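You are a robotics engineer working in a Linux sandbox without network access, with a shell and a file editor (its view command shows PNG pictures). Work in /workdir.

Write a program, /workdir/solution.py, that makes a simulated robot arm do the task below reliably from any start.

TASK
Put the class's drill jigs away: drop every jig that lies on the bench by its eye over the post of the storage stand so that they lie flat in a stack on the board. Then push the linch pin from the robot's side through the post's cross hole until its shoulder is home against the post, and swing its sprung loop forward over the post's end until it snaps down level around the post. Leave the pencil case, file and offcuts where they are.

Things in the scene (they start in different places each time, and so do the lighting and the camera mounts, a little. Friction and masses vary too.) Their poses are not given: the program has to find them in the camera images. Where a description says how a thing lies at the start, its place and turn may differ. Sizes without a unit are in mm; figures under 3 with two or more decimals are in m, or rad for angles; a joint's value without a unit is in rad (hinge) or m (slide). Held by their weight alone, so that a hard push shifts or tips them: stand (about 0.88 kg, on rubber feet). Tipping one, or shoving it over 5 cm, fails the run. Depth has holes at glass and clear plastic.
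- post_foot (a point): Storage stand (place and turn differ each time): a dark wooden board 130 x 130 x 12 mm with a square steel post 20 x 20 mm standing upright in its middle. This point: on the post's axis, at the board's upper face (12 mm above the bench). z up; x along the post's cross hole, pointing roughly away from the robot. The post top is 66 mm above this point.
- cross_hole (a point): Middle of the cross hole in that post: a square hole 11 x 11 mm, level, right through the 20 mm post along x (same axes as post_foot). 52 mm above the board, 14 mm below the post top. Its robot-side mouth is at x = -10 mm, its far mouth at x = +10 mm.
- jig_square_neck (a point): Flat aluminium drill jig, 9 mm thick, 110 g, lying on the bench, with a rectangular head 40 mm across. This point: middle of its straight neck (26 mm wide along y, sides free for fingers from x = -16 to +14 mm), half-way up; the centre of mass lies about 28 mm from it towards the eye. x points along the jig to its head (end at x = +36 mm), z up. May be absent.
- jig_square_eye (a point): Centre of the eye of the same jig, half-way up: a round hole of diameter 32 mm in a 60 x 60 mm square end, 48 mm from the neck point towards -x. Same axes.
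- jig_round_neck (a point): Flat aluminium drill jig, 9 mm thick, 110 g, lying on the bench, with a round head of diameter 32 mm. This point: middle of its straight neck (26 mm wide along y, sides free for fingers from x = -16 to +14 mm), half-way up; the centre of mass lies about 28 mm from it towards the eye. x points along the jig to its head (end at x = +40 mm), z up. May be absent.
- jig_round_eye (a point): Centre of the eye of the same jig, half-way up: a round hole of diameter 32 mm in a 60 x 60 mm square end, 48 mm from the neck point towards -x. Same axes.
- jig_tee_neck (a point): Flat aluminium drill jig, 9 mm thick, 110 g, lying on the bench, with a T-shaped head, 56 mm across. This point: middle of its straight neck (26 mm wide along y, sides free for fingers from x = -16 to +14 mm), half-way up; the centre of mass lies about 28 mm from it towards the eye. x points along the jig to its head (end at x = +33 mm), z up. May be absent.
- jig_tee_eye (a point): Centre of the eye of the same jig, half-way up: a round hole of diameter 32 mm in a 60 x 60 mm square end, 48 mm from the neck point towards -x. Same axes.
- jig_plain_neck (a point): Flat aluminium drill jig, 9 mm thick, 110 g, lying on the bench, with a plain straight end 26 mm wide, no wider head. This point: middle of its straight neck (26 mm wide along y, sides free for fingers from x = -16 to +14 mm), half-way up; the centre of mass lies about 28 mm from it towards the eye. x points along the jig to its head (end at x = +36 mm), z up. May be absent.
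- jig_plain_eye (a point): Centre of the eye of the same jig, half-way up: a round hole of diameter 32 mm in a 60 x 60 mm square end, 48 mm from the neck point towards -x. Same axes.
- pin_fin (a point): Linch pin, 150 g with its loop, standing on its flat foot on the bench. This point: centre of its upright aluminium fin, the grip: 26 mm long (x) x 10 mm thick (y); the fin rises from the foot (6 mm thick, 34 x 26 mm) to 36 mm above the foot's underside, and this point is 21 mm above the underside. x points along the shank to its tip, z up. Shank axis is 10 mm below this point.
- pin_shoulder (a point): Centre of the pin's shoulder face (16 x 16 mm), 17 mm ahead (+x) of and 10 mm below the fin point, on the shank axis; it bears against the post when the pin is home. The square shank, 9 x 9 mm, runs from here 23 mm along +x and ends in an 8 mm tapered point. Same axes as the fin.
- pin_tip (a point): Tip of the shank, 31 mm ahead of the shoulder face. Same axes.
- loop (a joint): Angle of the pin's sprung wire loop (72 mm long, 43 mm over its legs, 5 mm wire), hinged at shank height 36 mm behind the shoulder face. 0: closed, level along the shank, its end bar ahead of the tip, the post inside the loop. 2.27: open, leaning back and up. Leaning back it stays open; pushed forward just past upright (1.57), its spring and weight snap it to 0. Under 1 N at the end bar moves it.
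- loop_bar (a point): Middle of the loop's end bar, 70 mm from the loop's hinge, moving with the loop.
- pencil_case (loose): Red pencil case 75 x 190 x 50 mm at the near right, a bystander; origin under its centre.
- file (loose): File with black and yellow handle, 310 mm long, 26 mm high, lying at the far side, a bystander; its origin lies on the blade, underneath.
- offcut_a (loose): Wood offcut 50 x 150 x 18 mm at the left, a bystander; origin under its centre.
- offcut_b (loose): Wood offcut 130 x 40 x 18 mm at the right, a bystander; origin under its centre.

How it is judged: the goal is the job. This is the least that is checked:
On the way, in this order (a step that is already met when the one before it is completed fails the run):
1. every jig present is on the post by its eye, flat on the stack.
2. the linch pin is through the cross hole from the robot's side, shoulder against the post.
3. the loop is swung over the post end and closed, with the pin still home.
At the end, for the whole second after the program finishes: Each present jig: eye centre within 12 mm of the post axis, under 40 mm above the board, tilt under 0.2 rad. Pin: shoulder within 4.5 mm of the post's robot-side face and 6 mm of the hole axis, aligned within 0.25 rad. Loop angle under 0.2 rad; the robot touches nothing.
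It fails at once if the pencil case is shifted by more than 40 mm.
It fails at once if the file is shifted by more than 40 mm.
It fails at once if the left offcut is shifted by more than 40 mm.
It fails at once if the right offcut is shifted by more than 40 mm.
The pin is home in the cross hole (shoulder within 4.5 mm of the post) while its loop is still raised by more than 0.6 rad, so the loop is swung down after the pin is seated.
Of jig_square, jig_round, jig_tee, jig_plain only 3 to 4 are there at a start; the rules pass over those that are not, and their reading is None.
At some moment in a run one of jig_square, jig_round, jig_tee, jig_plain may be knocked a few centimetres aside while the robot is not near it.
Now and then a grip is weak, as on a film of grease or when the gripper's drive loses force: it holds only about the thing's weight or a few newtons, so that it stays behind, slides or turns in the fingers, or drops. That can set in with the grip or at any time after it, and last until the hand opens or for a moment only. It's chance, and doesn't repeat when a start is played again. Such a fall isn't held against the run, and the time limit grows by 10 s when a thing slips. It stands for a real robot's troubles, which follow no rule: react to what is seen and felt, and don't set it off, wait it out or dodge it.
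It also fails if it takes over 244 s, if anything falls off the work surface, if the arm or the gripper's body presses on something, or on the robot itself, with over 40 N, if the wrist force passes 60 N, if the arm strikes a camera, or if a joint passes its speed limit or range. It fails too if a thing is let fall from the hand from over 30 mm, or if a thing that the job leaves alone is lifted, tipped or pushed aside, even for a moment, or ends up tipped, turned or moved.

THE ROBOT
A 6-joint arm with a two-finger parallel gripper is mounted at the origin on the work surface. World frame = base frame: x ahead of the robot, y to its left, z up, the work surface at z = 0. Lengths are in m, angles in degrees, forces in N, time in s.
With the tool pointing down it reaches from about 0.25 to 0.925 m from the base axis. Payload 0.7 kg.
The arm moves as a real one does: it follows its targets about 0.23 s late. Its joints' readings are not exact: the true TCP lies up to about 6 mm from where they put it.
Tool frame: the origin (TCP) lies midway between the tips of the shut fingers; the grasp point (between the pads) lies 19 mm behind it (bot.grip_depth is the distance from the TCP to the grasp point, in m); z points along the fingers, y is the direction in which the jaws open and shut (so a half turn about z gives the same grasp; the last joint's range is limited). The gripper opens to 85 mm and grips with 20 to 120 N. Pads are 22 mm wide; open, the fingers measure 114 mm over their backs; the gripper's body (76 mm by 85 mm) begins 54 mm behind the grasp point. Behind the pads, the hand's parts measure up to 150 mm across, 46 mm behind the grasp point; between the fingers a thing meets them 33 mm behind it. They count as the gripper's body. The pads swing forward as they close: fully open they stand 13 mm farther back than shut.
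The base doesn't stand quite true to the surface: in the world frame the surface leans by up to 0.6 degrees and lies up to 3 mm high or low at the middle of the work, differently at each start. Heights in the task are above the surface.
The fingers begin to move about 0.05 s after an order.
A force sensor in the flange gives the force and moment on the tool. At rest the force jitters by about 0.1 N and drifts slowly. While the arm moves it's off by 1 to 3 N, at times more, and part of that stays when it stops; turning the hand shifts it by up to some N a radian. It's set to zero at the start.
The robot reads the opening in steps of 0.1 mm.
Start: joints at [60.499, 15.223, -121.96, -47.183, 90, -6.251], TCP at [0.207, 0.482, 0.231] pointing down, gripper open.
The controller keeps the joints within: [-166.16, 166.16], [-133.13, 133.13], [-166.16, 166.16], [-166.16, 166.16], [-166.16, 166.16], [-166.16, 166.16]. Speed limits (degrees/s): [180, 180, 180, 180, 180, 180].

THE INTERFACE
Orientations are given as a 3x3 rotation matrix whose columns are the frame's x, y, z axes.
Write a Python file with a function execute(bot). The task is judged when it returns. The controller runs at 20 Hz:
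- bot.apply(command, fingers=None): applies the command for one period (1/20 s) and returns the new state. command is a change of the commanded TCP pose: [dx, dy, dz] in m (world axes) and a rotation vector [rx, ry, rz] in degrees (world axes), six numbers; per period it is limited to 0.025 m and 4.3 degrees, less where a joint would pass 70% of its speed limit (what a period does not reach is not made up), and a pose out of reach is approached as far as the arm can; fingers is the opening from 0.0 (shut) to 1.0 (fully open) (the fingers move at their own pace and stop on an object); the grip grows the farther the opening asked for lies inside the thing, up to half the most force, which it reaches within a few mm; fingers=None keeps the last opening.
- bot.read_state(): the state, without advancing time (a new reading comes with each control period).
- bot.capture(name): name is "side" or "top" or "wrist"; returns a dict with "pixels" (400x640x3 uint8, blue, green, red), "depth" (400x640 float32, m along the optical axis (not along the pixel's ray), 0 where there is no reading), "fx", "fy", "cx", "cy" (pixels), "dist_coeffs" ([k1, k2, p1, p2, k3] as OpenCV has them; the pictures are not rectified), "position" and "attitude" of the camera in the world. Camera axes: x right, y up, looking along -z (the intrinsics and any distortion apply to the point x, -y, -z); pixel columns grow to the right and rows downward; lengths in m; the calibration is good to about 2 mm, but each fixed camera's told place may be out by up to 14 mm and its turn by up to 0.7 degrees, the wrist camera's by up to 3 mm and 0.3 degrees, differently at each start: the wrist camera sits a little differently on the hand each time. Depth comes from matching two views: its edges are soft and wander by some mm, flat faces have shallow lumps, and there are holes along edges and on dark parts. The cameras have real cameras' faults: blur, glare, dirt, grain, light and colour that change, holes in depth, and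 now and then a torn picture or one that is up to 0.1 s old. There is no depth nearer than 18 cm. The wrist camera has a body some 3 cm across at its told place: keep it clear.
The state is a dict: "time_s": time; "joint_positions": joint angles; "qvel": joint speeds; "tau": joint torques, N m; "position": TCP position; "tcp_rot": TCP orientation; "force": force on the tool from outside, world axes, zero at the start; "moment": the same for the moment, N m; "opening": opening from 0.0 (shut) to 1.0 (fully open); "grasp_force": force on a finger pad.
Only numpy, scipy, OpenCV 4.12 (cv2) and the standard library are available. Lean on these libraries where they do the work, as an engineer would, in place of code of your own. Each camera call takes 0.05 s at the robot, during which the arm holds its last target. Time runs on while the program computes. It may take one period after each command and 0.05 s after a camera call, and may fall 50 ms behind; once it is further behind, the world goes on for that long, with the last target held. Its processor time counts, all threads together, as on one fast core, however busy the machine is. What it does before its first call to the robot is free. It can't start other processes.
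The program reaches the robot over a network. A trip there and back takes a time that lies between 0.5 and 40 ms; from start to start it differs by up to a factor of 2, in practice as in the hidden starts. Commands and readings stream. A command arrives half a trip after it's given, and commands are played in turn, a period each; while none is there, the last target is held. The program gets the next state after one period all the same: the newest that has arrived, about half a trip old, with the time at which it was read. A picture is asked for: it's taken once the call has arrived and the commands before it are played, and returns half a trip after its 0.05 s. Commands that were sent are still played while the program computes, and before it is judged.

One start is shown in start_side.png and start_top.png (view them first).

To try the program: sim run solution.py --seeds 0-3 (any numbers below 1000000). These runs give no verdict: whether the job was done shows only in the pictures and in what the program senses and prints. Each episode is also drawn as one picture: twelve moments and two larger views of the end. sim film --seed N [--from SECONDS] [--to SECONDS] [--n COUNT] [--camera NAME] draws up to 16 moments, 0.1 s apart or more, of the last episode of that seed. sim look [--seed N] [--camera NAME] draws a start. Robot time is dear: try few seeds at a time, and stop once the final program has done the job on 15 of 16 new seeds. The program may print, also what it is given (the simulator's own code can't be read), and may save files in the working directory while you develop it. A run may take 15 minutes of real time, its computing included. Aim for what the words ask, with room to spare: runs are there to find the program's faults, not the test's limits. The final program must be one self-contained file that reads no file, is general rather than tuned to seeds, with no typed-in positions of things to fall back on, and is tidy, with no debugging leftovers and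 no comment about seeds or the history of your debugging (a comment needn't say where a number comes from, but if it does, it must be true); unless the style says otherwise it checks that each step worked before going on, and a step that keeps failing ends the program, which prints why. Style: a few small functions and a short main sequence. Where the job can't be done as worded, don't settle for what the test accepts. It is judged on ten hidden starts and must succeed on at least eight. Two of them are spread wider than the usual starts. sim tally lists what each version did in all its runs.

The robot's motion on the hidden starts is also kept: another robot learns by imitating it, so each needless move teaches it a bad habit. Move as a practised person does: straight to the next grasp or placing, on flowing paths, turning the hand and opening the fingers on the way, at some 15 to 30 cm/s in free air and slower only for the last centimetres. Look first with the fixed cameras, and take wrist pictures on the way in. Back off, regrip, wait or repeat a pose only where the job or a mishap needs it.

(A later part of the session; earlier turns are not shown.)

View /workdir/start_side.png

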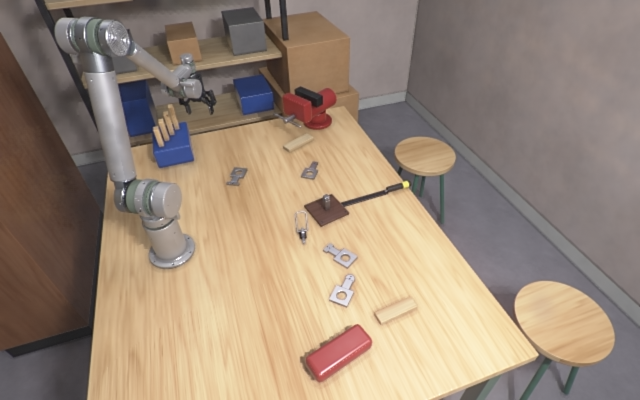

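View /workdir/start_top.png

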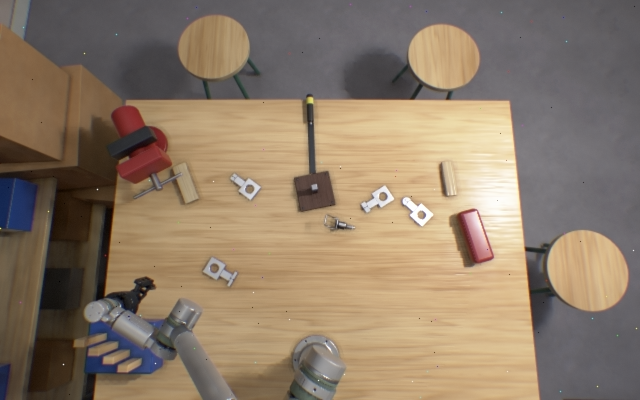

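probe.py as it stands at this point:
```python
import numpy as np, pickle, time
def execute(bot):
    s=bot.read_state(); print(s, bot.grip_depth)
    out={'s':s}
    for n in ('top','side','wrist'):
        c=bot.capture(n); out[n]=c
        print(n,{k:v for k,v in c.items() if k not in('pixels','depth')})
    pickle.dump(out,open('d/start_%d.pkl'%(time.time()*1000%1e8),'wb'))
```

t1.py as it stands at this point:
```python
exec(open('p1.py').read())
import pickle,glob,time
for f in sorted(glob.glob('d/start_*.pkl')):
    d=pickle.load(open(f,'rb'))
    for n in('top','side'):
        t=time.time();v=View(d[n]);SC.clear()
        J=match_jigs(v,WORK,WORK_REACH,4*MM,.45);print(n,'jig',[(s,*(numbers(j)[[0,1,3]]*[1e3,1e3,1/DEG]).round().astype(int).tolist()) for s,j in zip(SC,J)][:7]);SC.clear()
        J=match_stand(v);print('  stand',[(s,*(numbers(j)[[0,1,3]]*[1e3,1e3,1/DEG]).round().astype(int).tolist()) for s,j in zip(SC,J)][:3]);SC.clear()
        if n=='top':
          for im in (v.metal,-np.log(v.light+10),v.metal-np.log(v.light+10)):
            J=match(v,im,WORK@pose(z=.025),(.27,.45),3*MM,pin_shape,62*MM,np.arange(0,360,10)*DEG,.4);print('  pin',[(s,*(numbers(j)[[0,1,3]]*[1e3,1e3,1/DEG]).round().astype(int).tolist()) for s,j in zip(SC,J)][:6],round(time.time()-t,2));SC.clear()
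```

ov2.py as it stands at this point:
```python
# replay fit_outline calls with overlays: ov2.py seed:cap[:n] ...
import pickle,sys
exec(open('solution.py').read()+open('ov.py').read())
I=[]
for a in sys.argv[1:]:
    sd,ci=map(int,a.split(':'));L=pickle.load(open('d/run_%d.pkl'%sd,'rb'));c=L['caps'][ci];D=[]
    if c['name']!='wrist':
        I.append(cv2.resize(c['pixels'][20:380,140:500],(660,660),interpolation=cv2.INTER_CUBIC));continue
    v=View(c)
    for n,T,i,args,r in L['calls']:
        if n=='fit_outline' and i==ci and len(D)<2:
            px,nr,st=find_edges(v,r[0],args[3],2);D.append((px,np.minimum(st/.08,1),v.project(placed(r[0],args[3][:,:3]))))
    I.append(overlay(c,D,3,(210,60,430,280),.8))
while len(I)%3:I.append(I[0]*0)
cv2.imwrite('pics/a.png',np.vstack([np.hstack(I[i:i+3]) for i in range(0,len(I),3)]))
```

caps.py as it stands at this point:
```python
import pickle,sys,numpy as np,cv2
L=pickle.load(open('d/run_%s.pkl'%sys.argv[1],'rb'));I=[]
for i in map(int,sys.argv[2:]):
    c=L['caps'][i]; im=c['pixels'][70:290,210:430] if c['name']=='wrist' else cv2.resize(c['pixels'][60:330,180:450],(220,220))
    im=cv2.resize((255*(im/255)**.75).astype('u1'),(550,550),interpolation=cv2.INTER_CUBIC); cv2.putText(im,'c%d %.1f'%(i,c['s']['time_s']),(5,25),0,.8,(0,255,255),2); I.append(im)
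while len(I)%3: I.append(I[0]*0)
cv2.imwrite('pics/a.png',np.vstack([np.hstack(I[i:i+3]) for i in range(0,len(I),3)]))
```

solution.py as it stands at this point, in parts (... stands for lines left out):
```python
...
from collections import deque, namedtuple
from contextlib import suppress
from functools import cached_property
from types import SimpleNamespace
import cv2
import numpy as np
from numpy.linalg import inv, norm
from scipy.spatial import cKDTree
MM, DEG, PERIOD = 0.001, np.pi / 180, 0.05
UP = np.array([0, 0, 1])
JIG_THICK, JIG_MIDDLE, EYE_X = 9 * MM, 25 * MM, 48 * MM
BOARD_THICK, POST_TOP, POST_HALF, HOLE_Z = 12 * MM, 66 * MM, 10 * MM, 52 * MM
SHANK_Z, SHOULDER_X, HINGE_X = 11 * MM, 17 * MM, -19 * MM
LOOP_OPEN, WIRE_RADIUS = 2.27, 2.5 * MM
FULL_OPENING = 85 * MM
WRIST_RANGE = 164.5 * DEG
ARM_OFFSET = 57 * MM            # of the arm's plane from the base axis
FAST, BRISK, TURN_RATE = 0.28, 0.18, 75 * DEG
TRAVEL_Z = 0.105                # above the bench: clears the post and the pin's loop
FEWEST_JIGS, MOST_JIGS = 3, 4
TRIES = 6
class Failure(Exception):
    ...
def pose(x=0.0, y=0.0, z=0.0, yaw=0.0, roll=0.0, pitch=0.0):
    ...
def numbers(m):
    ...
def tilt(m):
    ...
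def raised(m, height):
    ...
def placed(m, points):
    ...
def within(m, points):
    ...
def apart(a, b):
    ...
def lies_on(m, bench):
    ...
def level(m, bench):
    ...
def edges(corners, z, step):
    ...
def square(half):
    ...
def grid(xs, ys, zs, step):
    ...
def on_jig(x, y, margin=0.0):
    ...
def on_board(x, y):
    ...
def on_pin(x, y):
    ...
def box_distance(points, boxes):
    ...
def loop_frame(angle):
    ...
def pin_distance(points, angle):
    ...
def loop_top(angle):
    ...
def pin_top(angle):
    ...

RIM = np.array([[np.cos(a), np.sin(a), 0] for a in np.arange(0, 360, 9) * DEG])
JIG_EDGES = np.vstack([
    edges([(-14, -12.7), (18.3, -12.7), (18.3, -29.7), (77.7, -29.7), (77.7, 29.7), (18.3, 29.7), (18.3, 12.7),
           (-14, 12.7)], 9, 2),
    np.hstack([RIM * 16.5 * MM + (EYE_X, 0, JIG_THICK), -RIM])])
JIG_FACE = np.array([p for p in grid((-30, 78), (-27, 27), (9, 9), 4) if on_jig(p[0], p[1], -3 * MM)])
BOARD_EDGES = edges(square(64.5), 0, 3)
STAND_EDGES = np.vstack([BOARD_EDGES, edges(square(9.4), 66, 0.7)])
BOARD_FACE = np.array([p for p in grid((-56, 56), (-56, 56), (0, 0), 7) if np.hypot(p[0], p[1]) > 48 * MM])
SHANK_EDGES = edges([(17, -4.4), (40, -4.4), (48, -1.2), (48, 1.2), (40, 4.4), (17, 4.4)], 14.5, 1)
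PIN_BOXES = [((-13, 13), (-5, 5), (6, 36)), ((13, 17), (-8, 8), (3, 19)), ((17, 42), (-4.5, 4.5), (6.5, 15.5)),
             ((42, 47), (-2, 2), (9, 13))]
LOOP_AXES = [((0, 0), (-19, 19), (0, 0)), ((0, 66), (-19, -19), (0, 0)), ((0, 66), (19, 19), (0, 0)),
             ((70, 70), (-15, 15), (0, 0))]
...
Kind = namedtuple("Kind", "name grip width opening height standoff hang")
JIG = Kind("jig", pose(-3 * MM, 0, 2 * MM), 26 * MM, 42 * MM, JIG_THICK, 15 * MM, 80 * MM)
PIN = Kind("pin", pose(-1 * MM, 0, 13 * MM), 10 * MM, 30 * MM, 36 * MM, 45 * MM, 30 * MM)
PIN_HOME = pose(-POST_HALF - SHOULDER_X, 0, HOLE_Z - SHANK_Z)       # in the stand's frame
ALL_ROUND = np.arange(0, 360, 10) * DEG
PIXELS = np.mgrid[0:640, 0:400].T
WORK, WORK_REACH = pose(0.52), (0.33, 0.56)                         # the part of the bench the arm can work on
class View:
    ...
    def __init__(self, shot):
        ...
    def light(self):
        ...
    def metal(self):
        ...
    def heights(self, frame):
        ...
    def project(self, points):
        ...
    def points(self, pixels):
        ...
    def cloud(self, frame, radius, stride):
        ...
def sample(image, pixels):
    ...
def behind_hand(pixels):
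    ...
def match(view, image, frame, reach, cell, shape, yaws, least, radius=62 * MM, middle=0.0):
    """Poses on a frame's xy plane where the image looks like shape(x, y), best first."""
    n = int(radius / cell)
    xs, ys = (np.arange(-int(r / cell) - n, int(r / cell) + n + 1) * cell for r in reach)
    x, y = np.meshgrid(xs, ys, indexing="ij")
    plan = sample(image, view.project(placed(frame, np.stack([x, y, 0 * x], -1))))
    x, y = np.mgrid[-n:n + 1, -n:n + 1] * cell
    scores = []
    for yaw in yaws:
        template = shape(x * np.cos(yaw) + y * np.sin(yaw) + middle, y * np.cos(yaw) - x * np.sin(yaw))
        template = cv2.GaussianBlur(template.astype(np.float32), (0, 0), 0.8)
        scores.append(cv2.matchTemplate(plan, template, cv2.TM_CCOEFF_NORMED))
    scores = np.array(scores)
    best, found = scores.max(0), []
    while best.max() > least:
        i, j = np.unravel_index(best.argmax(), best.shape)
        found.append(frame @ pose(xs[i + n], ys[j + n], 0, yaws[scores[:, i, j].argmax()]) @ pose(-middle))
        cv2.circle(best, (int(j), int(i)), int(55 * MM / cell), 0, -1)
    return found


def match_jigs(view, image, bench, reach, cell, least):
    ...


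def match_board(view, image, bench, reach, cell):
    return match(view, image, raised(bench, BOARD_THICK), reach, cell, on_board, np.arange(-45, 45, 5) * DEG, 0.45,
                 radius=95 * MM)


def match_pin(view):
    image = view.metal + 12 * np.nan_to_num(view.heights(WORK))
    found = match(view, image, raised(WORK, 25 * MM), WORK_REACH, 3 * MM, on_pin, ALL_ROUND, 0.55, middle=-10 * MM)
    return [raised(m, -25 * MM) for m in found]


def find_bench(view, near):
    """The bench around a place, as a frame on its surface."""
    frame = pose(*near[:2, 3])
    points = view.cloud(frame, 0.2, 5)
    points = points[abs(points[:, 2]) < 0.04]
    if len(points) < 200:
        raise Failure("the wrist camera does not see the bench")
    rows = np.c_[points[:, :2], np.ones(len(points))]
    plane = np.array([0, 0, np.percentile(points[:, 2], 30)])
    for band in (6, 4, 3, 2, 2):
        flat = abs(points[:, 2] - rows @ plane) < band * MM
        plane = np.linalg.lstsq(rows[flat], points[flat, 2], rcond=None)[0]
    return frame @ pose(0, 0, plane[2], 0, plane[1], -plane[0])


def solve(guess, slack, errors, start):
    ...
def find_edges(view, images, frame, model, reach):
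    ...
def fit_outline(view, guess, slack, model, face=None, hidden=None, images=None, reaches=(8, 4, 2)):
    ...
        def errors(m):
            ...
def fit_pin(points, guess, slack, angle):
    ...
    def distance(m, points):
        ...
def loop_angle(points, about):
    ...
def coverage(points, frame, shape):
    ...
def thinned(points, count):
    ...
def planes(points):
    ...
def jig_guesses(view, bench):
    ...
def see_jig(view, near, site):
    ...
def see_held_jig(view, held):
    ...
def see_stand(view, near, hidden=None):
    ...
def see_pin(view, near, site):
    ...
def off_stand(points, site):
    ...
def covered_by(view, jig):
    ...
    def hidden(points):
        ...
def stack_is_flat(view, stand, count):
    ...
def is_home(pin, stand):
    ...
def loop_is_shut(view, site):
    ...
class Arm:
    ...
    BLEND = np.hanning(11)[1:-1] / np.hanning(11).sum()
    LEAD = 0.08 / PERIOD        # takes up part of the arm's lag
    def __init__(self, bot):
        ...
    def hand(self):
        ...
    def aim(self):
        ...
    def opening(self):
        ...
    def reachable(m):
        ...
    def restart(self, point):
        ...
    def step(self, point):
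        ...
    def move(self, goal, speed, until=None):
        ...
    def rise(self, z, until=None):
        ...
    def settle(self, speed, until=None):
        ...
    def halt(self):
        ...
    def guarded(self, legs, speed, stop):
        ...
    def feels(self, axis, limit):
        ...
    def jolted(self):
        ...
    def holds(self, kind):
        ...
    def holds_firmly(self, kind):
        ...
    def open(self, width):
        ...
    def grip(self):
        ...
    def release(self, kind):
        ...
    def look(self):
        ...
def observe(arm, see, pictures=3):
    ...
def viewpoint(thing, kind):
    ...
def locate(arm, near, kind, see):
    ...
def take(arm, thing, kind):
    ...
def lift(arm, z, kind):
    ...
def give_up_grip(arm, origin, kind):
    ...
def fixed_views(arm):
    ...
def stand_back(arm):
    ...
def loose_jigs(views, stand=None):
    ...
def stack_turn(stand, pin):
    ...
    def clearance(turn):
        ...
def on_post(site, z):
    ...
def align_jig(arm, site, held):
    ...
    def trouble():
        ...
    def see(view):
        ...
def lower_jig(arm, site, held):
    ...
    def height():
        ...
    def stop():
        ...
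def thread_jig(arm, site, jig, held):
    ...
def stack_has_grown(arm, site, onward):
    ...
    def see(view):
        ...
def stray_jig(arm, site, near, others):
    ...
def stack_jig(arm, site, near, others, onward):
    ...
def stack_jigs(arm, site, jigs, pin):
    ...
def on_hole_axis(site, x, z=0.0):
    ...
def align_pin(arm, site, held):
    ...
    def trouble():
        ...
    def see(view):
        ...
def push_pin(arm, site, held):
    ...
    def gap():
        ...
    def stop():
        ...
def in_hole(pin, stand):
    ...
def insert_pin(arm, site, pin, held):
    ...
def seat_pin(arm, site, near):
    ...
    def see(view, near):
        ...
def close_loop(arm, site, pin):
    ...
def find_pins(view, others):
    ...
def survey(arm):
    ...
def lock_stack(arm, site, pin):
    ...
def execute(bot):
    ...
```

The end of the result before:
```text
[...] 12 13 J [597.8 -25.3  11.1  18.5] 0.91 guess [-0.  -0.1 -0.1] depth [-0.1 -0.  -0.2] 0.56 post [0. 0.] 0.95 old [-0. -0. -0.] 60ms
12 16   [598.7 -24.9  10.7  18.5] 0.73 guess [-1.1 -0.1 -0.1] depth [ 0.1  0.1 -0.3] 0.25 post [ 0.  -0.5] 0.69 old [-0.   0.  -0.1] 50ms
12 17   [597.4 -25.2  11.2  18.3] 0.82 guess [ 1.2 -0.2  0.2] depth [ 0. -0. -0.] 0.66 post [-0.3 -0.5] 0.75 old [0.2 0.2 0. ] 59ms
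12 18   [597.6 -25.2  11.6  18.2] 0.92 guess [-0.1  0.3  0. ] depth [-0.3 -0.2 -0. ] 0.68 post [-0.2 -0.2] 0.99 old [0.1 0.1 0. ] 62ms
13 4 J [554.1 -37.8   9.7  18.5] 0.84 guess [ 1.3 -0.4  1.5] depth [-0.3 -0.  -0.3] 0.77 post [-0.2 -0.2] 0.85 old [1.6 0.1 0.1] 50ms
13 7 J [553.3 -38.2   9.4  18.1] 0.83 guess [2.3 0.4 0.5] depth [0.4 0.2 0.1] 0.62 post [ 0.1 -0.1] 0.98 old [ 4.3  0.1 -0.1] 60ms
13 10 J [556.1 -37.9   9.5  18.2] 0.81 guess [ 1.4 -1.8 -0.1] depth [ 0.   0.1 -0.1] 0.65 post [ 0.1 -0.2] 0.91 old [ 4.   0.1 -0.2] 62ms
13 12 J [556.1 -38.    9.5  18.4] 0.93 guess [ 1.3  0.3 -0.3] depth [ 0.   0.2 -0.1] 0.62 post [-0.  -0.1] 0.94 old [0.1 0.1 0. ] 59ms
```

```bash
cd /workdir; python3 - <<'E'
exec(open('ed.py').read())
cut("def match_pin","def find_bench",'''def match_pin(view, jigs, stand):
    """The rough pose of the best pin-like shape that stands tall enough, or None."""
    heights = view.heights(WORK)
    metal = view.metal.copy()
    for jig in jigs:
        mask = np.zeros(metal.shape, np.uint8)
        for u, v in view.project(placed(jig, JIG_COVER)).round().astype(int):
            cv2.circle(mask, (int(u), int(v)), 1, 1, -1)
        metal[mask > 0] = np.median(metal[cv2.dilate(mask, np.ones((9, 9))) > mask])
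    for pin in match(view, metal + 12 * np.nan_to_num(heights), raised(WORK, 25 * MM), WORK_REACH, 3 * MM, on_pin,
                     ALL_ROUND, 0.5, middle=-10 * MM):
        around = sample(heights, view.project(placed(pin, grid((-70, 50), (-45, 45), (0, 0), 3)))[None])
        low, high = np.nanpercentile(np.append(around, 0), (40, 98))
        DBG.append((pin, high - low))
        if 22 * MM < high - low < 75 * MM and apart(pin, stand) > 75 * MM and apart(pin, pose()) < PIN_REACH:
            return raised(pin, -25 * MM)
    return None
DBG=[]

''')
rep("BOARD_EDGES = ","JIG_COVER = np.array([p for p in grid((-42, 81), (-33, 33), (9, 9), 3) if on_jig(p[0], p[1], 3 * MM)])\nBOARD_EDGES = ")
rep("TRIES = 6","PIN_REACH = 0.78\nTRIES = 6")
save()
E
cat > probe.py <<'E'
import pickle, time
def execute(bot):
    out={n:bot.capture(n) for n in ('top','side')}
    pickle.dump(out,open('d/start_x%d.pkl'%(time.time()*1e6%1e11),'wb'))
E
sim run probe.py --seeds 100-123 | tail -1
cat > t9.py <<'E'
src=open('solution.py').read().replace("        cv2.circle(best,","        SC[found[-1][0,3].round(3)]=float(best.max()); LS.append(round(float(best.max()),2)); cv2.circle(best,")
SC={};LS=[];exec(src)
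import pickle,glob
D=[pickle.load(open(f,'rb')) for f in sorted(glob.glob('d/start_*.pkl'))]
for s in (10,11,12,13):
    c=pickle.load(open('d/run_%d.pkl'%s,'rb'))['caps'];D.append({'top':c[1],'side':c[2]})
    for i in(1,2):c[i]['depth']=c[i]['depth'].astype('f4')
I=[]
for k,d in enumerate(D):
    t,sd=View(d['top']),View(d['side'])
    LS.clear();match_jigs(t,t.metal,WORK,WORK_REACH,4*MM,.6);a=LS[:5];LS.clear();match_jigs(sd,sd.metal,WORK,WORK_REACH,4*MM,.6);b=LS[:5]
    J=loose_jigs([t]);LS.clear();S=match_board(t,-np.log(t.light),WORK,WORK_REACH,4*MM);c=LS[:2];LS.clear();DBG.clear()
    p=match_pin(t,J,S[0]);print(k,a,b,c,'pin',[(l,round(h*1e3)) for l,(m,h) in zip(LS,DBG)],LS[len(DBG):][:2],'turn',p is not None and round(stack_turn(S[0],p),1),(numbers(S[0])[[0,1,3]]*[1e3,1e3,57.3]).round())
    im=d['top']['pixels'].copy()
    for m,col in [(j,(0,160,0)) for j in J]+[(S[0],(255,255,0))]+([(p,(255,0,0))] if p is not None else []):
        u=t.project(placed(m,[(0,0,.01),(.06,0,.01)])).astype(int);cv2.arrowedLine(im,tuple(u[0].tolist()),tuple(u[1].tolist()),col,1,tipLength=.3)
    im=cv2.resize(im[140:300,160:480],None,fx=1.2,fy=1.2);cv2.putText(im,str(k),(3,15),0,.5,(0,0,0),2);I.append(im)
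while len(I)%5:I.append(I[0]*0)
cv2.imwrite('pics/a.png',np.vstack([np.hstack(I[i:i+5]) for i in range(0,len(I),5)]))
E
python3 t9.py
```

View /workdir/pics/a.png

```text
24 run
0 [0.95, 0.95, 0.94, 0.71, 0.65] [0.95, 0.86, 0.79, 0.7, 0.7] [0.9, 0.67] pin [(0.79, 30)] [0.68, 0.64] turn 0.0 [584. -32.   0.]
1 [0.94, 0.92, 0.92, 0.9, 0.7] [0.94, 0.91, 0.91, 0.9, 0.69] [0.87, 0.65] pin [(0.85, 30)] [0.68, 0.65] turn 0.0 [588. -12.   5.]
2 [0.95, 0.95, 0.94, 0.69, 0.68] [0.94, 0.84, 0.83, 0.7, 0.69] [0.91, 0.7] pin [(0.8, 28)] [0.69, 0.69] turn 0.0 [580.  68. -10.]
3 [0.95, 0.95, 0.94, 0.92, 0.68] [0.96, 0.93, 0.89, 0.88, 0.72] [0.9, 0.6] pin [(0.88, 35)] [0.68, 0.66] turn 0.0 [604.   0.   5.]
4 [0.97, 0.94, 0.92, 0.89, 0.66] [0.95, 0.92, 0.81, 0.79, 0.66] [0.87, 0.61] pin [(0.84, 32)] [0.7, 0.7] turn 0.0 [572. -28. -10.]
5 [0.96, 0.94, 0.91, 0.66, 0.66] [0.89, 0.86, 0.83, 0.66, 0.64] [0.92, 0.67] pin [(0.84, 28)] [0.7, 0.69] turn 0.0 [584.  36.  20.]
6 [0.94, 0.93, 0.9, 0.67, 0.66] [0.95, 0.92, 0.87, 0.7, 0.68] [0.85, 0.66] pin [(0.84, 32)] [0.68, 0.67] turn 1.6 [596. -32.  15.]
7 [0.96, 0.94, 0.91, 0.7, 0.65] [0.93, 0.91, 0.91, 0.71, 0.7] [0.85, 0.66] pin [(0.82, 31)] [0.68, 0.67] turn 0.0 [604. -64.   0.]
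8 [0.94, 0.93, 0.92, 0.71, 0.66] [0.91, 0.9, 0.77, 0.72, 0.67] [0.87, 0.6] pin [(0.83, 32)] [0.7, 0.69] turn 0.0 [604.  20. -10.]
9 [0.95, 0.94, 0.82, 0.66, 0.64] [0.92, 0.9, 0.84, 0.72, 0.69] [0.89, 0.7] pin [(0.65, 60), (0.55, 19), (0.55, 39)] [0.51, 0.51] turn 0.0 [596.   0.  15.]
10 [0.95, 0.95, 0.94, 0.92, 0.67] [0.92, 0.88, 0.87, 0.87, 0.69] [0.9, 0.62] pin [(0.86, 31)] [0.72, 0.7] turn 0.0 [600.  20.  -5.]
11 [0.94, 0.93, 0.92, 0.71, 0.67] [0.84, 0.81, 0.7, 0.7, 0.63] [0.94, 0.62] pin [(0.85, 31)] [0.71, 0.69] turn 0.0 [ 600. -124.   20.]
12 [0.94, 0.93, 0.93, 0.88, 0.66] [0.86, 0.82, 0.79, 0.77, 0.67] [0.91, 0.65] pin [(0.86, 32)] [0.69, 0.67] turn 0.0 [592.  32.   5.]
13 [0.94, 0.94, 0.93, 0.73, 0.65] [0.94, 0.87, 0.82, 0.74, 0.71] [0.84, 0.62] pin [(0.81, 34)] [0.66, 0.65] turn 0.0 [612. -48. -10.]
14 [0.96, 0.92, 0.89, 0.66, 0.65] [0.93, 0.87, 0.86, 0.69, 0.67] [0.88, 0.64] pin [(0.75, 29)] [0.7, 0.66] turn 0.0 [580.  -8.  10.]
15 [0.96, 0.94, 0.93, 0.69, 0.67] [0.95, 0.92, 0.87, 0.71, 0.67] [0.95, 0.61] pin [(0.79, 35)] [0.7, 0.69] turn 0.0 [ 688. -124.   20.]
16 [0.95, 0.92, 0.89, 0.7, 0.69] [0.93, 0.92, 0.92, 0.7, 0.68] [0.9, 0.65] pin [(0.76, 31)] [0.7, 0.66] turn 0.0 [568.  44. -15.]
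17 [0.97, 0.94, 0.92, 0.66, 0.65] [0.94, 0.91, 0.85, 0.71, 0.68] [0.88, 0.67] pin [(0.84, 27)] [0.66, 0.66] turn 0.0 [588. -44.   5.]
18 [0.95, 0.95, 0.93, 0.9, 0.73] [0.95, 0.93, 0.88, 0.86, 0.76] [0.9, 0.69] pin [(0.85, 33)] [0.69, 0.68] turn 0.0 [512. 112. -20.]
19 [0.96, 0.95, 0.94, 0.92, 0.69] [0.96, 0.94, 0.85, 0.84, 0.71] [0.89, 0.71] pin [(0.84, 33)] [0.73, 0.72] turn 1.6 [580.   8.   5.]
20 [0.94, 0.93, 0.91, 0.68, 0.66] [0.95, 0.85, 0.84, 0.69, 0.69] [0.91, 0.66] pin [(0.76, 32)] [0.71, 0.7] turn 0.0 [572.  84.   5.]
21 [0.95, 0.92, 0.91, 0.77, 0.73] [0.95, 0.94, 0.88, 0.72, 0.7] [0.88, 0.63] pin [(0.85, 28)] [0.68, 0.65] turn 0.0 [580.  -8.  10.]
22 [0.93, 0.92, 0.91, 0.68, 0.67] [0.97, 0.93, 0.89, 0.68, 0.67] [0.9, 0.68] pin [(0.77, 37)] [0.68, 0.67] turn 0.0 [572.   0.   5.]
23 [0.96, 0.94, 0.93, 0.93, 0.71] [0.95, 0.93, 0.9, 0.89, 0.69] [0.86, 0.65] pin [(0.82, 37)] [0.71, 0.71] turn 0.0 [572.  44.  20.]
24 [0.95, 0.92, 0.9, 0.67, 0.66] [0.9, 0.9, 0.87, 0.79, 0.69] [0.83, 0.6] pin [(0.77, 32)] [0.7, 0.65] turn 0.0 [584. -32.  -5.]
25 [0.96, 0.95, 0.93, 0.91, 0.66] [0.96, 0.94, 0.88, 0.87, 0.69] [0.88, 0.67] pin [(0.76, 31)] [0.66, 0.66] turn 0.0 [588.  -8.  15.]
26 [0.95, 0.95, 0.93, 0.72, 0.66] [0.96, 0.9, 0.89, 0.75, 0.75] [0.87, 0.58] pin [(0.79, 31)] [0.66, 0.65] turn 0.0 [612. -44.   5.]
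27 [0.94, 0.93, 0.91, 0.68, 0.66] [0.89, 0.89, 0.86, 0.7, 0.7] [0.86, 0.69] pin [(0.78, 32)] [0.69, 0.68] turn 0.0 [580. -32.  10.]
28 [0.94, 0.92, 0.92, 0.92, 0.71] [0.94, 0.93, 0.88, 0.84, 0.76] [0.92, 0.56] pin [(0.82, 30)] [0.69, 0.66] turn 0.0 [ 644. -100.  -15.]
29 [0.94, 0.93, 0.88, 0.69, 0.68] [0.93, 0.91, 0.89, 0.68, 0.67] [0.86, 0.62] pin [(0.86, 32)] [0.69, 0.63] turn 0.0 [596.  -4.  -5.]
30 [0.95, 0.95, 0.94, 0.91, 0.72] [0.95, 0.94, 0.86, 0.83, 0.79] [0.87, 0.66] pin [(0.85, 32)] [0.68, 0.66] turn 0.0 [624. -40.   0.]
31 [0.95, 0.68, 0.67, 0.65, 0.65] [0.9, 0.89, 0.85, 0.7, 0.63] [0.91, 0.65] pin [(0.74, 31)] [0.64, 0.62] turn 0.0 [568.   4. -20.]
32 [0.95, 0.94, 0.94, 0.92, 0.68] [0.95, 0.91, 0.89, 0.88, 0.69] [0.79, 0.63] pin [(0.85, 32)] [0.68, 0.66] turn 0.0 [604. -20.  15.]
33 [0.95, 0.93, 0.91, 0.67, 0.66] [0.94, 0.89, 0.77, 0.72, 0.67] [0.92, 0.65] pin [(0.79, 33)] [0.68, 0.68] turn 0.0 [568. -28.  20.]
```

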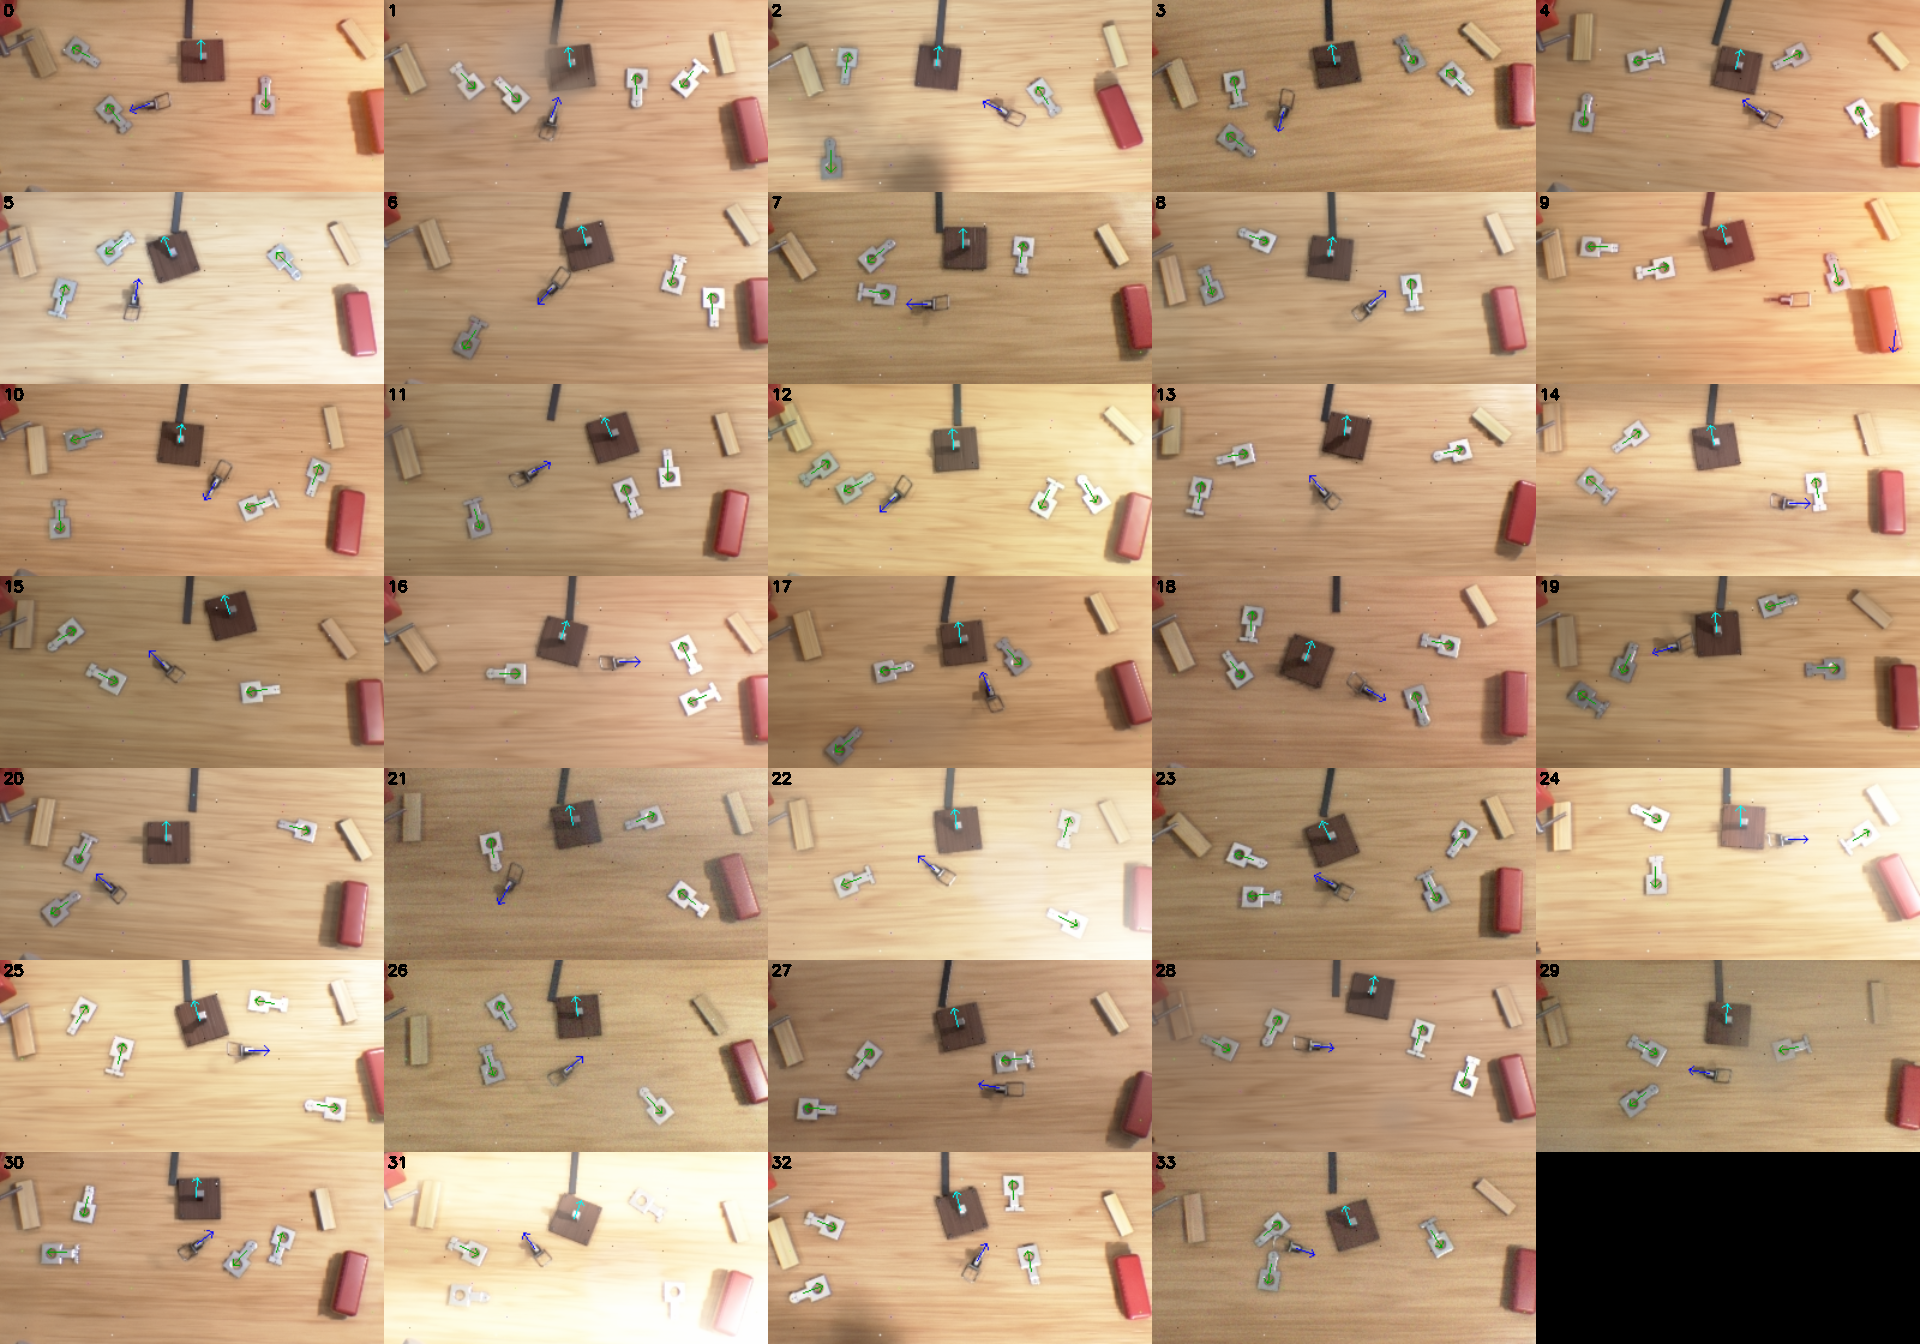

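```bash
cd /workdir; grep survey d/out_11.txt | cut -c1-300; cat > t10.py <<'E'
src=open('solution.py').read().replace("        cv2.circle(best,","        LS.append(round(float(best.max()),2)); cv2.circle(best,")
LS=[];exec(src)
import pickle,glob
D=[pickle.load(open(f,'rb')) for f in sorted(glob.glob('d/start_*.pkl'))]
for s in (10,11,12,13):
    c=pickle.load(open('d/run_%d.pkl'%s,'rb'))['caps'];D.append({'top':c[1],'side':c[2]})
    for i in(1,2):c[i]['depth']=c[i]['depth'].astype('f4')
def fill(h):
    ok=np.isfinite(h)&(abs(h)<.2);g=lambda a:cv2.blur(a.astype('f4'),(61,61))
    m=ok&(abs(h)<.04);base=g(np.where(m,h,0))/np.maximum(g(m),1e-3)
    return np.where(ok,h-base,0).astype('f4')
if __name__=='__main__':
  for k,d in enumerate(D):
    t,sd=View(d['top']),View(d['side']);h=fill(t.heights(WORK));hs=fill(sd.heights(WORK));o=[]
    for v,im in ((t,h),(t,t.metal+10*h),(sd,sd.metal+10*hs)):
        LS.clear();match_jigs(v,im,WORK,WORK_REACH,4*MM,.4);o.append(LS[:5])
    J=loose_jigs([t,sd]);LS.clear();f=match(t,np.clip(h,0,.05),raised(WORK,.025),WORK_REACH,3*MM,lambda x,y:on_pin(x,y),ALL_ROUND,.4,middle=-.01)
    print(k,*o)
  R=[]
  for k in (9,31):
    t,sd=View(D[k]['top']),View(D[k]['side'])
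    R.append(np.hstack([t.pixels,cv2.applyColorMap(np.clip(np.nan_to_num(fill(t.heights(WORK))+0*t.heights(WORK),nan=-1)*6000+60,0,255).astype('u1'),cv2.COLORMAP_TURBO),sd.pixels]))
  cv2.imwrite('pics/a.png',np.vstack(R))
E
python3 t10.py; ls pics | grep _11
```

View /workdir/pics/a.png

```text
      0.37 c2 survey ([568.0, 4.0, 12.0, -20.0, -0.0, 0.0], ([464.6, 339.5, 0.0, -110.0, -0.0, 0.0], [639.5, -233.7, 0.0, 60.0, -0.0, 0.0], [336.0, 283.0, 0.0, 90.0, -0.0, 0.0]), [470.7, 114.4, 0.0, 40.0, -0.0, 0.0]) 322ms
0 [0.64, 0.61, 0.61, 0.6, 0.59] [0.95, 0.94, 0.92, 0.66, 0.66] [0.94, 0.87, 0.81, 0.62, 0.62]
1 [0.7, 0.69, 0.66, 0.64, 0.63] [0.93, 0.91, 0.91, 0.88, 0.78] [0.92, 0.9, 0.89, 0.88, 0.68]
2 [0.69, 0.69, 0.65, 0.63, 0.63] [0.94, 0.93, 0.93, 0.69, 0.69] [0.93, 0.84, 0.83, 0.7, 0.69]
3 [0.72, 0.7, 0.65, 0.64, 0.64] [0.94, 0.93, 0.93, 0.91, 0.74] [0.95, 0.92, 0.86, 0.86, 0.72]
4 [0.68, 0.65, 0.64, 0.62, 0.62] [0.96, 0.94, 0.91, 0.88, 0.71] [0.93, 0.92, 0.83, 0.78, 0.64]
5 [0.65, 0.63, 0.63, 0.62, 0.62] [0.93, 0.92, 0.89, 0.71, 0.65] [0.9, 0.85, 0.82, 0.65, 0.65]
6 [0.67, 0.66, 0.65, 0.61, 0.6] [0.93, 0.92, 0.89, 0.72, 0.71] [0.94, 0.91, 0.84, 0.69, 0.68]
7 [0.65, 0.64, 0.63, 0.61, 0.59] [0.95, 0.93, 0.91, 0.73, 0.65] [0.91, 0.91, 0.89, 0.7, 0.66]
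8 [0.66, 0.65, 0.63, 0.62, 0.61] [0.93, 0.92, 0.9, 0.76, 0.72] [0.89, 0.88, 0.78, 0.69, 0.67]
9 [0.65, 0.64, 0.63, 0.62, 0.6] [0.93, 0.93, 0.84, 0.61, 0.61] [0.9, 0.9, 0.85, 0.69, 0.59]
10 [0.67, 0.66, 0.64, 0.64, 0.63] [0.95, 0.94, 0.93, 0.92, 0.73] [0.94, 0.9, 0.86, 0.83, 0.67]
11 [0.67, 0.67, 0.65, 0.64, 0.63] [0.92, 0.92, 0.91, 0.73, 0.69] [0.85, 0.8, 0.73, 0.69, 0.58]
12 [0.69, 0.65, 0.64, 0.64, 0.63] [0.94, 0.92, 0.91, 0.88, 0.73] [0.84, 0.81, 0.81, 0.78, 0.66]
13 [0.63, 0.62, 0.6, 0.55, 0.54] [0.93, 0.93, 0.91, 0.75, 0.63] [0.93, 0.86, 0.78, 0.73, 0.69]
14 [0.68, 0.62, 0.61, 0.6, 0.59] [0.94, 0.91, 0.86, 0.71, 0.67] [0.93, 0.86, 0.85, 0.68, 0.65]
15 [0.65, 0.63, 0.63, 0.62, 0.61] [0.96, 0.92, 0.92, 0.75, 0.73] [0.95, 0.89, 0.86, 0.7, 0.64]
16 [0.69, 0.64, 0.64, 0.63, 0.62] [0.94, 0.88, 0.87, 0.73, 0.68] [0.91, 0.91, 0.91, 0.68, 0.67]
17 [0.72, 0.66, 0.63, 0.62, 0.61] [0.96, 0.93, 0.93, 0.73, 0.69] [0.93, 0.89, 0.86, 0.66, 0.66]
18 [0.68, 0.68, 0.65, 0.65, 0.64] [0.95, 0.95, 0.93, 0.9, 0.77] [0.93, 0.92, 0.85, 0.84, 0.7]
19 [0.7, 0.67, 0.67, 0.64, 0.62] [0.95, 0.94, 0.94, 0.91, 0.71] [0.94, 0.93, 0.83, 0.82, 0.69]
20 [0.7, 0.68, 0.66, 0.62, 0.61] [0.94, 0.92, 0.9, 0.71, 0.69] [0.95, 0.84, 0.83, 0.69, 0.69]
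21 [0.65, 0.62, 0.61, 0.61, 0.6] [0.94, 0.91, 0.91, 0.69, 0.67] [0.94, 0.93, 0.83, 0.7, 0.7]
22 [0.71, 0.64, 0.62, 0.62, 0.61] [0.91, 0.9, 0.88, 0.73, 0.67] [0.96, 0.9, 0.88, 0.66, 0.66]
23 [0.65, 0.65, 0.65, 0.63, 0.63] [0.94, 0.93, 0.93, 0.93, 0.75] [0.94, 0.93, 0.89, 0.88, 0.66]
24 [0.67, 0.64, 0.62, 0.61, 0.59] [0.93, 0.92, 0.85, 0.7, 0.66] [0.9, 0.88, 0.85, 0.76, 0.72]
25 [0.66, 0.65, 0.63, 0.63, 0.62] [0.94, 0.93, 0.89, 0.88, 0.66] [0.94, 0.93, 0.87, 0.87, 0.68]
26 [0.71, 0.69, 0.68, 0.64, 0.61] [0.94, 0.94, 0.93, 0.76, 0.69] [0.95, 0.89, 0.88, 0.71, 0.69]
27 [0.68, 0.67, 0.65, 0.63, 0.61] [0.93, 0.92, 0.89, 0.68, 0.65] [0.88, 0.87, 0.85, 0.68, 0.67]
28 [0.67, 0.67, 0.64, 0.63, 0.63] [0.92, 0.92, 0.91, 0.88, 0.74] [0.94, 0.91, 0.86, 0.75, 0.73]
29 [0.67, 0.62, 0.62, 0.61, 0.61] [0.93, 0.92, 0.87, 0.75, 0.67] [0.9, 0.89, 0.89, 0.7, 0.66]
30 [0.66, 0.65, 0.65, 0.64, 0.64] [0.95, 0.93, 0.93, 0.9, 0.76] [0.93, 0.93, 0.84, 0.82, 0.73]
31 [0.62, 0.62, 0.62, 0.61, 0.59] [0.92, 0.75, 0.7, 0.69, 0.66] [0.89, 0.85, 0.84, 0.72, 0.65]
32 [0.68, 0.67, 0.65, 0.65, 0.65] [0.94, 0.94, 0.93, 0.92, 0.76] [0.93, 0.9, 0.88, 0.85, 0.7]
33 [0.65, 0.64, 0.63, 0.63, 0.61] [0.95, 0.93, 0.84, 0.7, 0.66] [0.92, 0.86, 0.71, 0.67, 0.66]
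film_11_1.png
film_18_11.png
```

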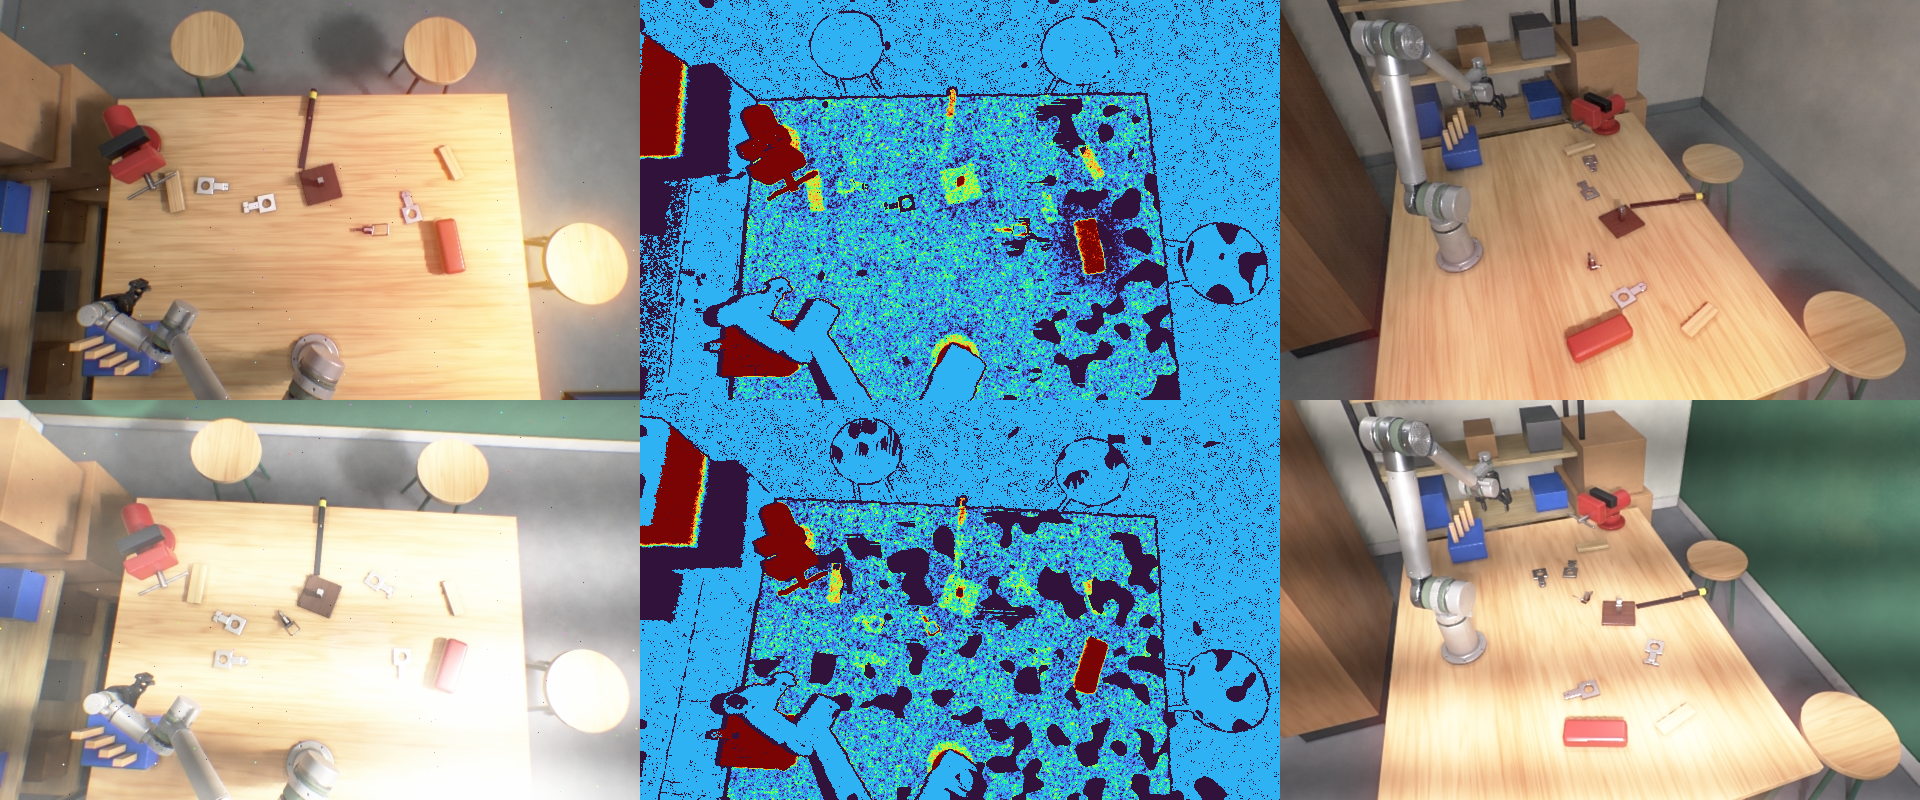

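```bash
cd /workdir; cat > t11.py <<'E'
__name__='x';exec(open('t10.py').read())
import time
def feats(v):
    c=np.sqrt(v.pixels.astype('f4')+4)
    bg=cv2.resize(cv2.medianBlur(cv2.resize(v.pixels,(160,100),interpolation=cv2.INTER_AREA),15),(640,400)).astype('f4')
    d=c-np.sqrt(bg+4)
    px=v.pixels.astype('f4')
    return {'metal':v.metal,'dark':-v.light,'b-r':cv2.GaussianBlur(px[...,0]-px[...,2],(5,5),.8),'-r':-c[...,2].copy(),'dist':norm(cv2.GaussianBlur(d,(5,5),.6),axis=2),
      'm+d':v.metal-.7*v.light,'rg':cv2.GaussianBlur(np.log((px[...,0]+6)/(px[...,1]+6)),(5,5),.8)}
T={};F={}
for k,d in enumerate(D):
    t,sd=View(d['top']),View(d['side']);J=loose_jigs([t]);st=match_board(t,-np.log(t.light),WORK,WORK_REACH,4*MM)[0]
    if k==31:J=[pose(.4646,.3395,0,-110*DEG),pose(.6395,-.2337,0,60*DEG),pose(.336,.283,0,90*DEG),pose(.30,-.28,0,0)]
    for cn,v in(('top',t),('side',sd)):
        for fn,im in feats(v).items():
            LS.clear();M=match_jigs(v,im,WORK,WORK_REACH,4*MM,.55);dist=[[apart(m@pose(.025),j@pose(.025)) for j in J] for m in M]
            T.setdefault((cn,fn),[]).extend([max([s for s,x in zip(LS,dist) if x[i]<.06],default=0) for i in range(len(J))])
            F.setdefault((cn,fn),[]).append(max([s for s,x,m in zip(LS,dist,M) if min(x)>.07 and apart(m@pose(.025),st)>.1 and apart(m,pose())<.78],default=0))
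            if k==31:print(cn,fn,T[cn,fn][-4:],F[cn,fn][-1])
for key in T: print(key,'true lowest',np.sort(T[key])[[0,1,2,5,10,30,60]],'false highest',np.sort(F[key])[::-1][:5])
E
python3 t11.py
```

```text
top metal [0.95, 0.62, 0.68, 0] 0.67
top dark [0, 0.57, 0, 0] 0.67
top b-r [0.95, 0.64, 0.72, 0] 0.68
top -r [0.65, 0.57, 0.72, 0] 0.68
top dist [0.66, 0.66, 0.67, 0.6] 0.7
top m+d [0.92, 0.68, 0.75, 0] 0.68
top rg [0.94, 0.74, 0.78, 0.55] 0.69
side metal [0.9, 0.89, 0.85, 0.62] 0.7
side dark [0.82, 0, 0.88, 0] 0.67
side b-r [0.89, 0.91, 0.9, 0.71] 0.68
side -r [0.85, 0.59, 0.9, 0.72] 0.65
side dist [0.85, 0.73, 0.93, 0] 0.7
side m+d [0.91, 0.89, 0.92, 0.8] 0.68
side rg [0.9, 0.91, 0.9, 0.88] 0.64
('top', 'metal') true lowest [0.   0.62 0.68 0.88 0.9  0.92 0.94] false highest [0.73 0.73 0.73 0.72 0.72]
('top', 'dark') true lowest [0. 0. 0. 0. 0. 0. 0.] false highest [0.72 0.71 0.71 0.71 0.7 ]
('top', 'b-r') true lowest [0.   0.64 0.72 0.88 0.89 0.91 0.92] false highest [0.82 0.8  0.8  0.79 0.79]
('top', '-r') true lowest [0. 0. 0. 0. 0. 0. 0.] false highest [0.75 0.74 0.73 0.73 0.73]
('top', 'dist') true lowest [0.56 0.6  0.6  0.66 0.67 0.73 0.79] false highest [0.74 0.73 0.73 0.72 0.72]
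('top', 'm+d') true lowest [0.   0.68 0.75 0.81 0.84 0.87 0.88] false highest [0.79 0.79 0.77 0.77 0.76]
('top', 'rg') true lowest [0.55 0.74 0.78 0.88 0.89 0.91 0.93] false highest [0.75 0.74 0.74 0.74 0.74]
('side', 'metal') true lowest [0.62 0.7  0.77 0.79 0.82 0.86 0.9 ] false highest [0.79 0.79 0.76 0.76 0.75]
('side', 'dark') true lowest [0.   0.   0.   0.   0.   0.   0.69] false highest [0.7  0.69 0.69 0.69 0.69]
('side', 'b-r') true lowest [0.71 0.78 0.78 0.82 0.84 0.87 0.89] false highest [0.81 0.78 0.78 0.78 0.77]
('side', '-r') true lowest [0.   0.   0.   0.   0.   0.64 0.78] false highest [0.71 0.71 0.71 0.71 0.71]
('side', 'dist') true lowest [0.   0.58 0.65 0.66 0.73 0.78 0.82] false highest [0.75 0.74 0.72 0.71 0.71]
('side', 'm+d') true lowest [0.8  0.8  0.81 0.83 0.84 0.86 0.89] false highest [0.78 0.77 0.77 0.75 0.73]
('side', 'rg') true lowest [0.77 0.77 0.82 0.84 0.85 0.87 0.9 ] false highest [0.79 0.79 0.77 0.77 0.77]
```

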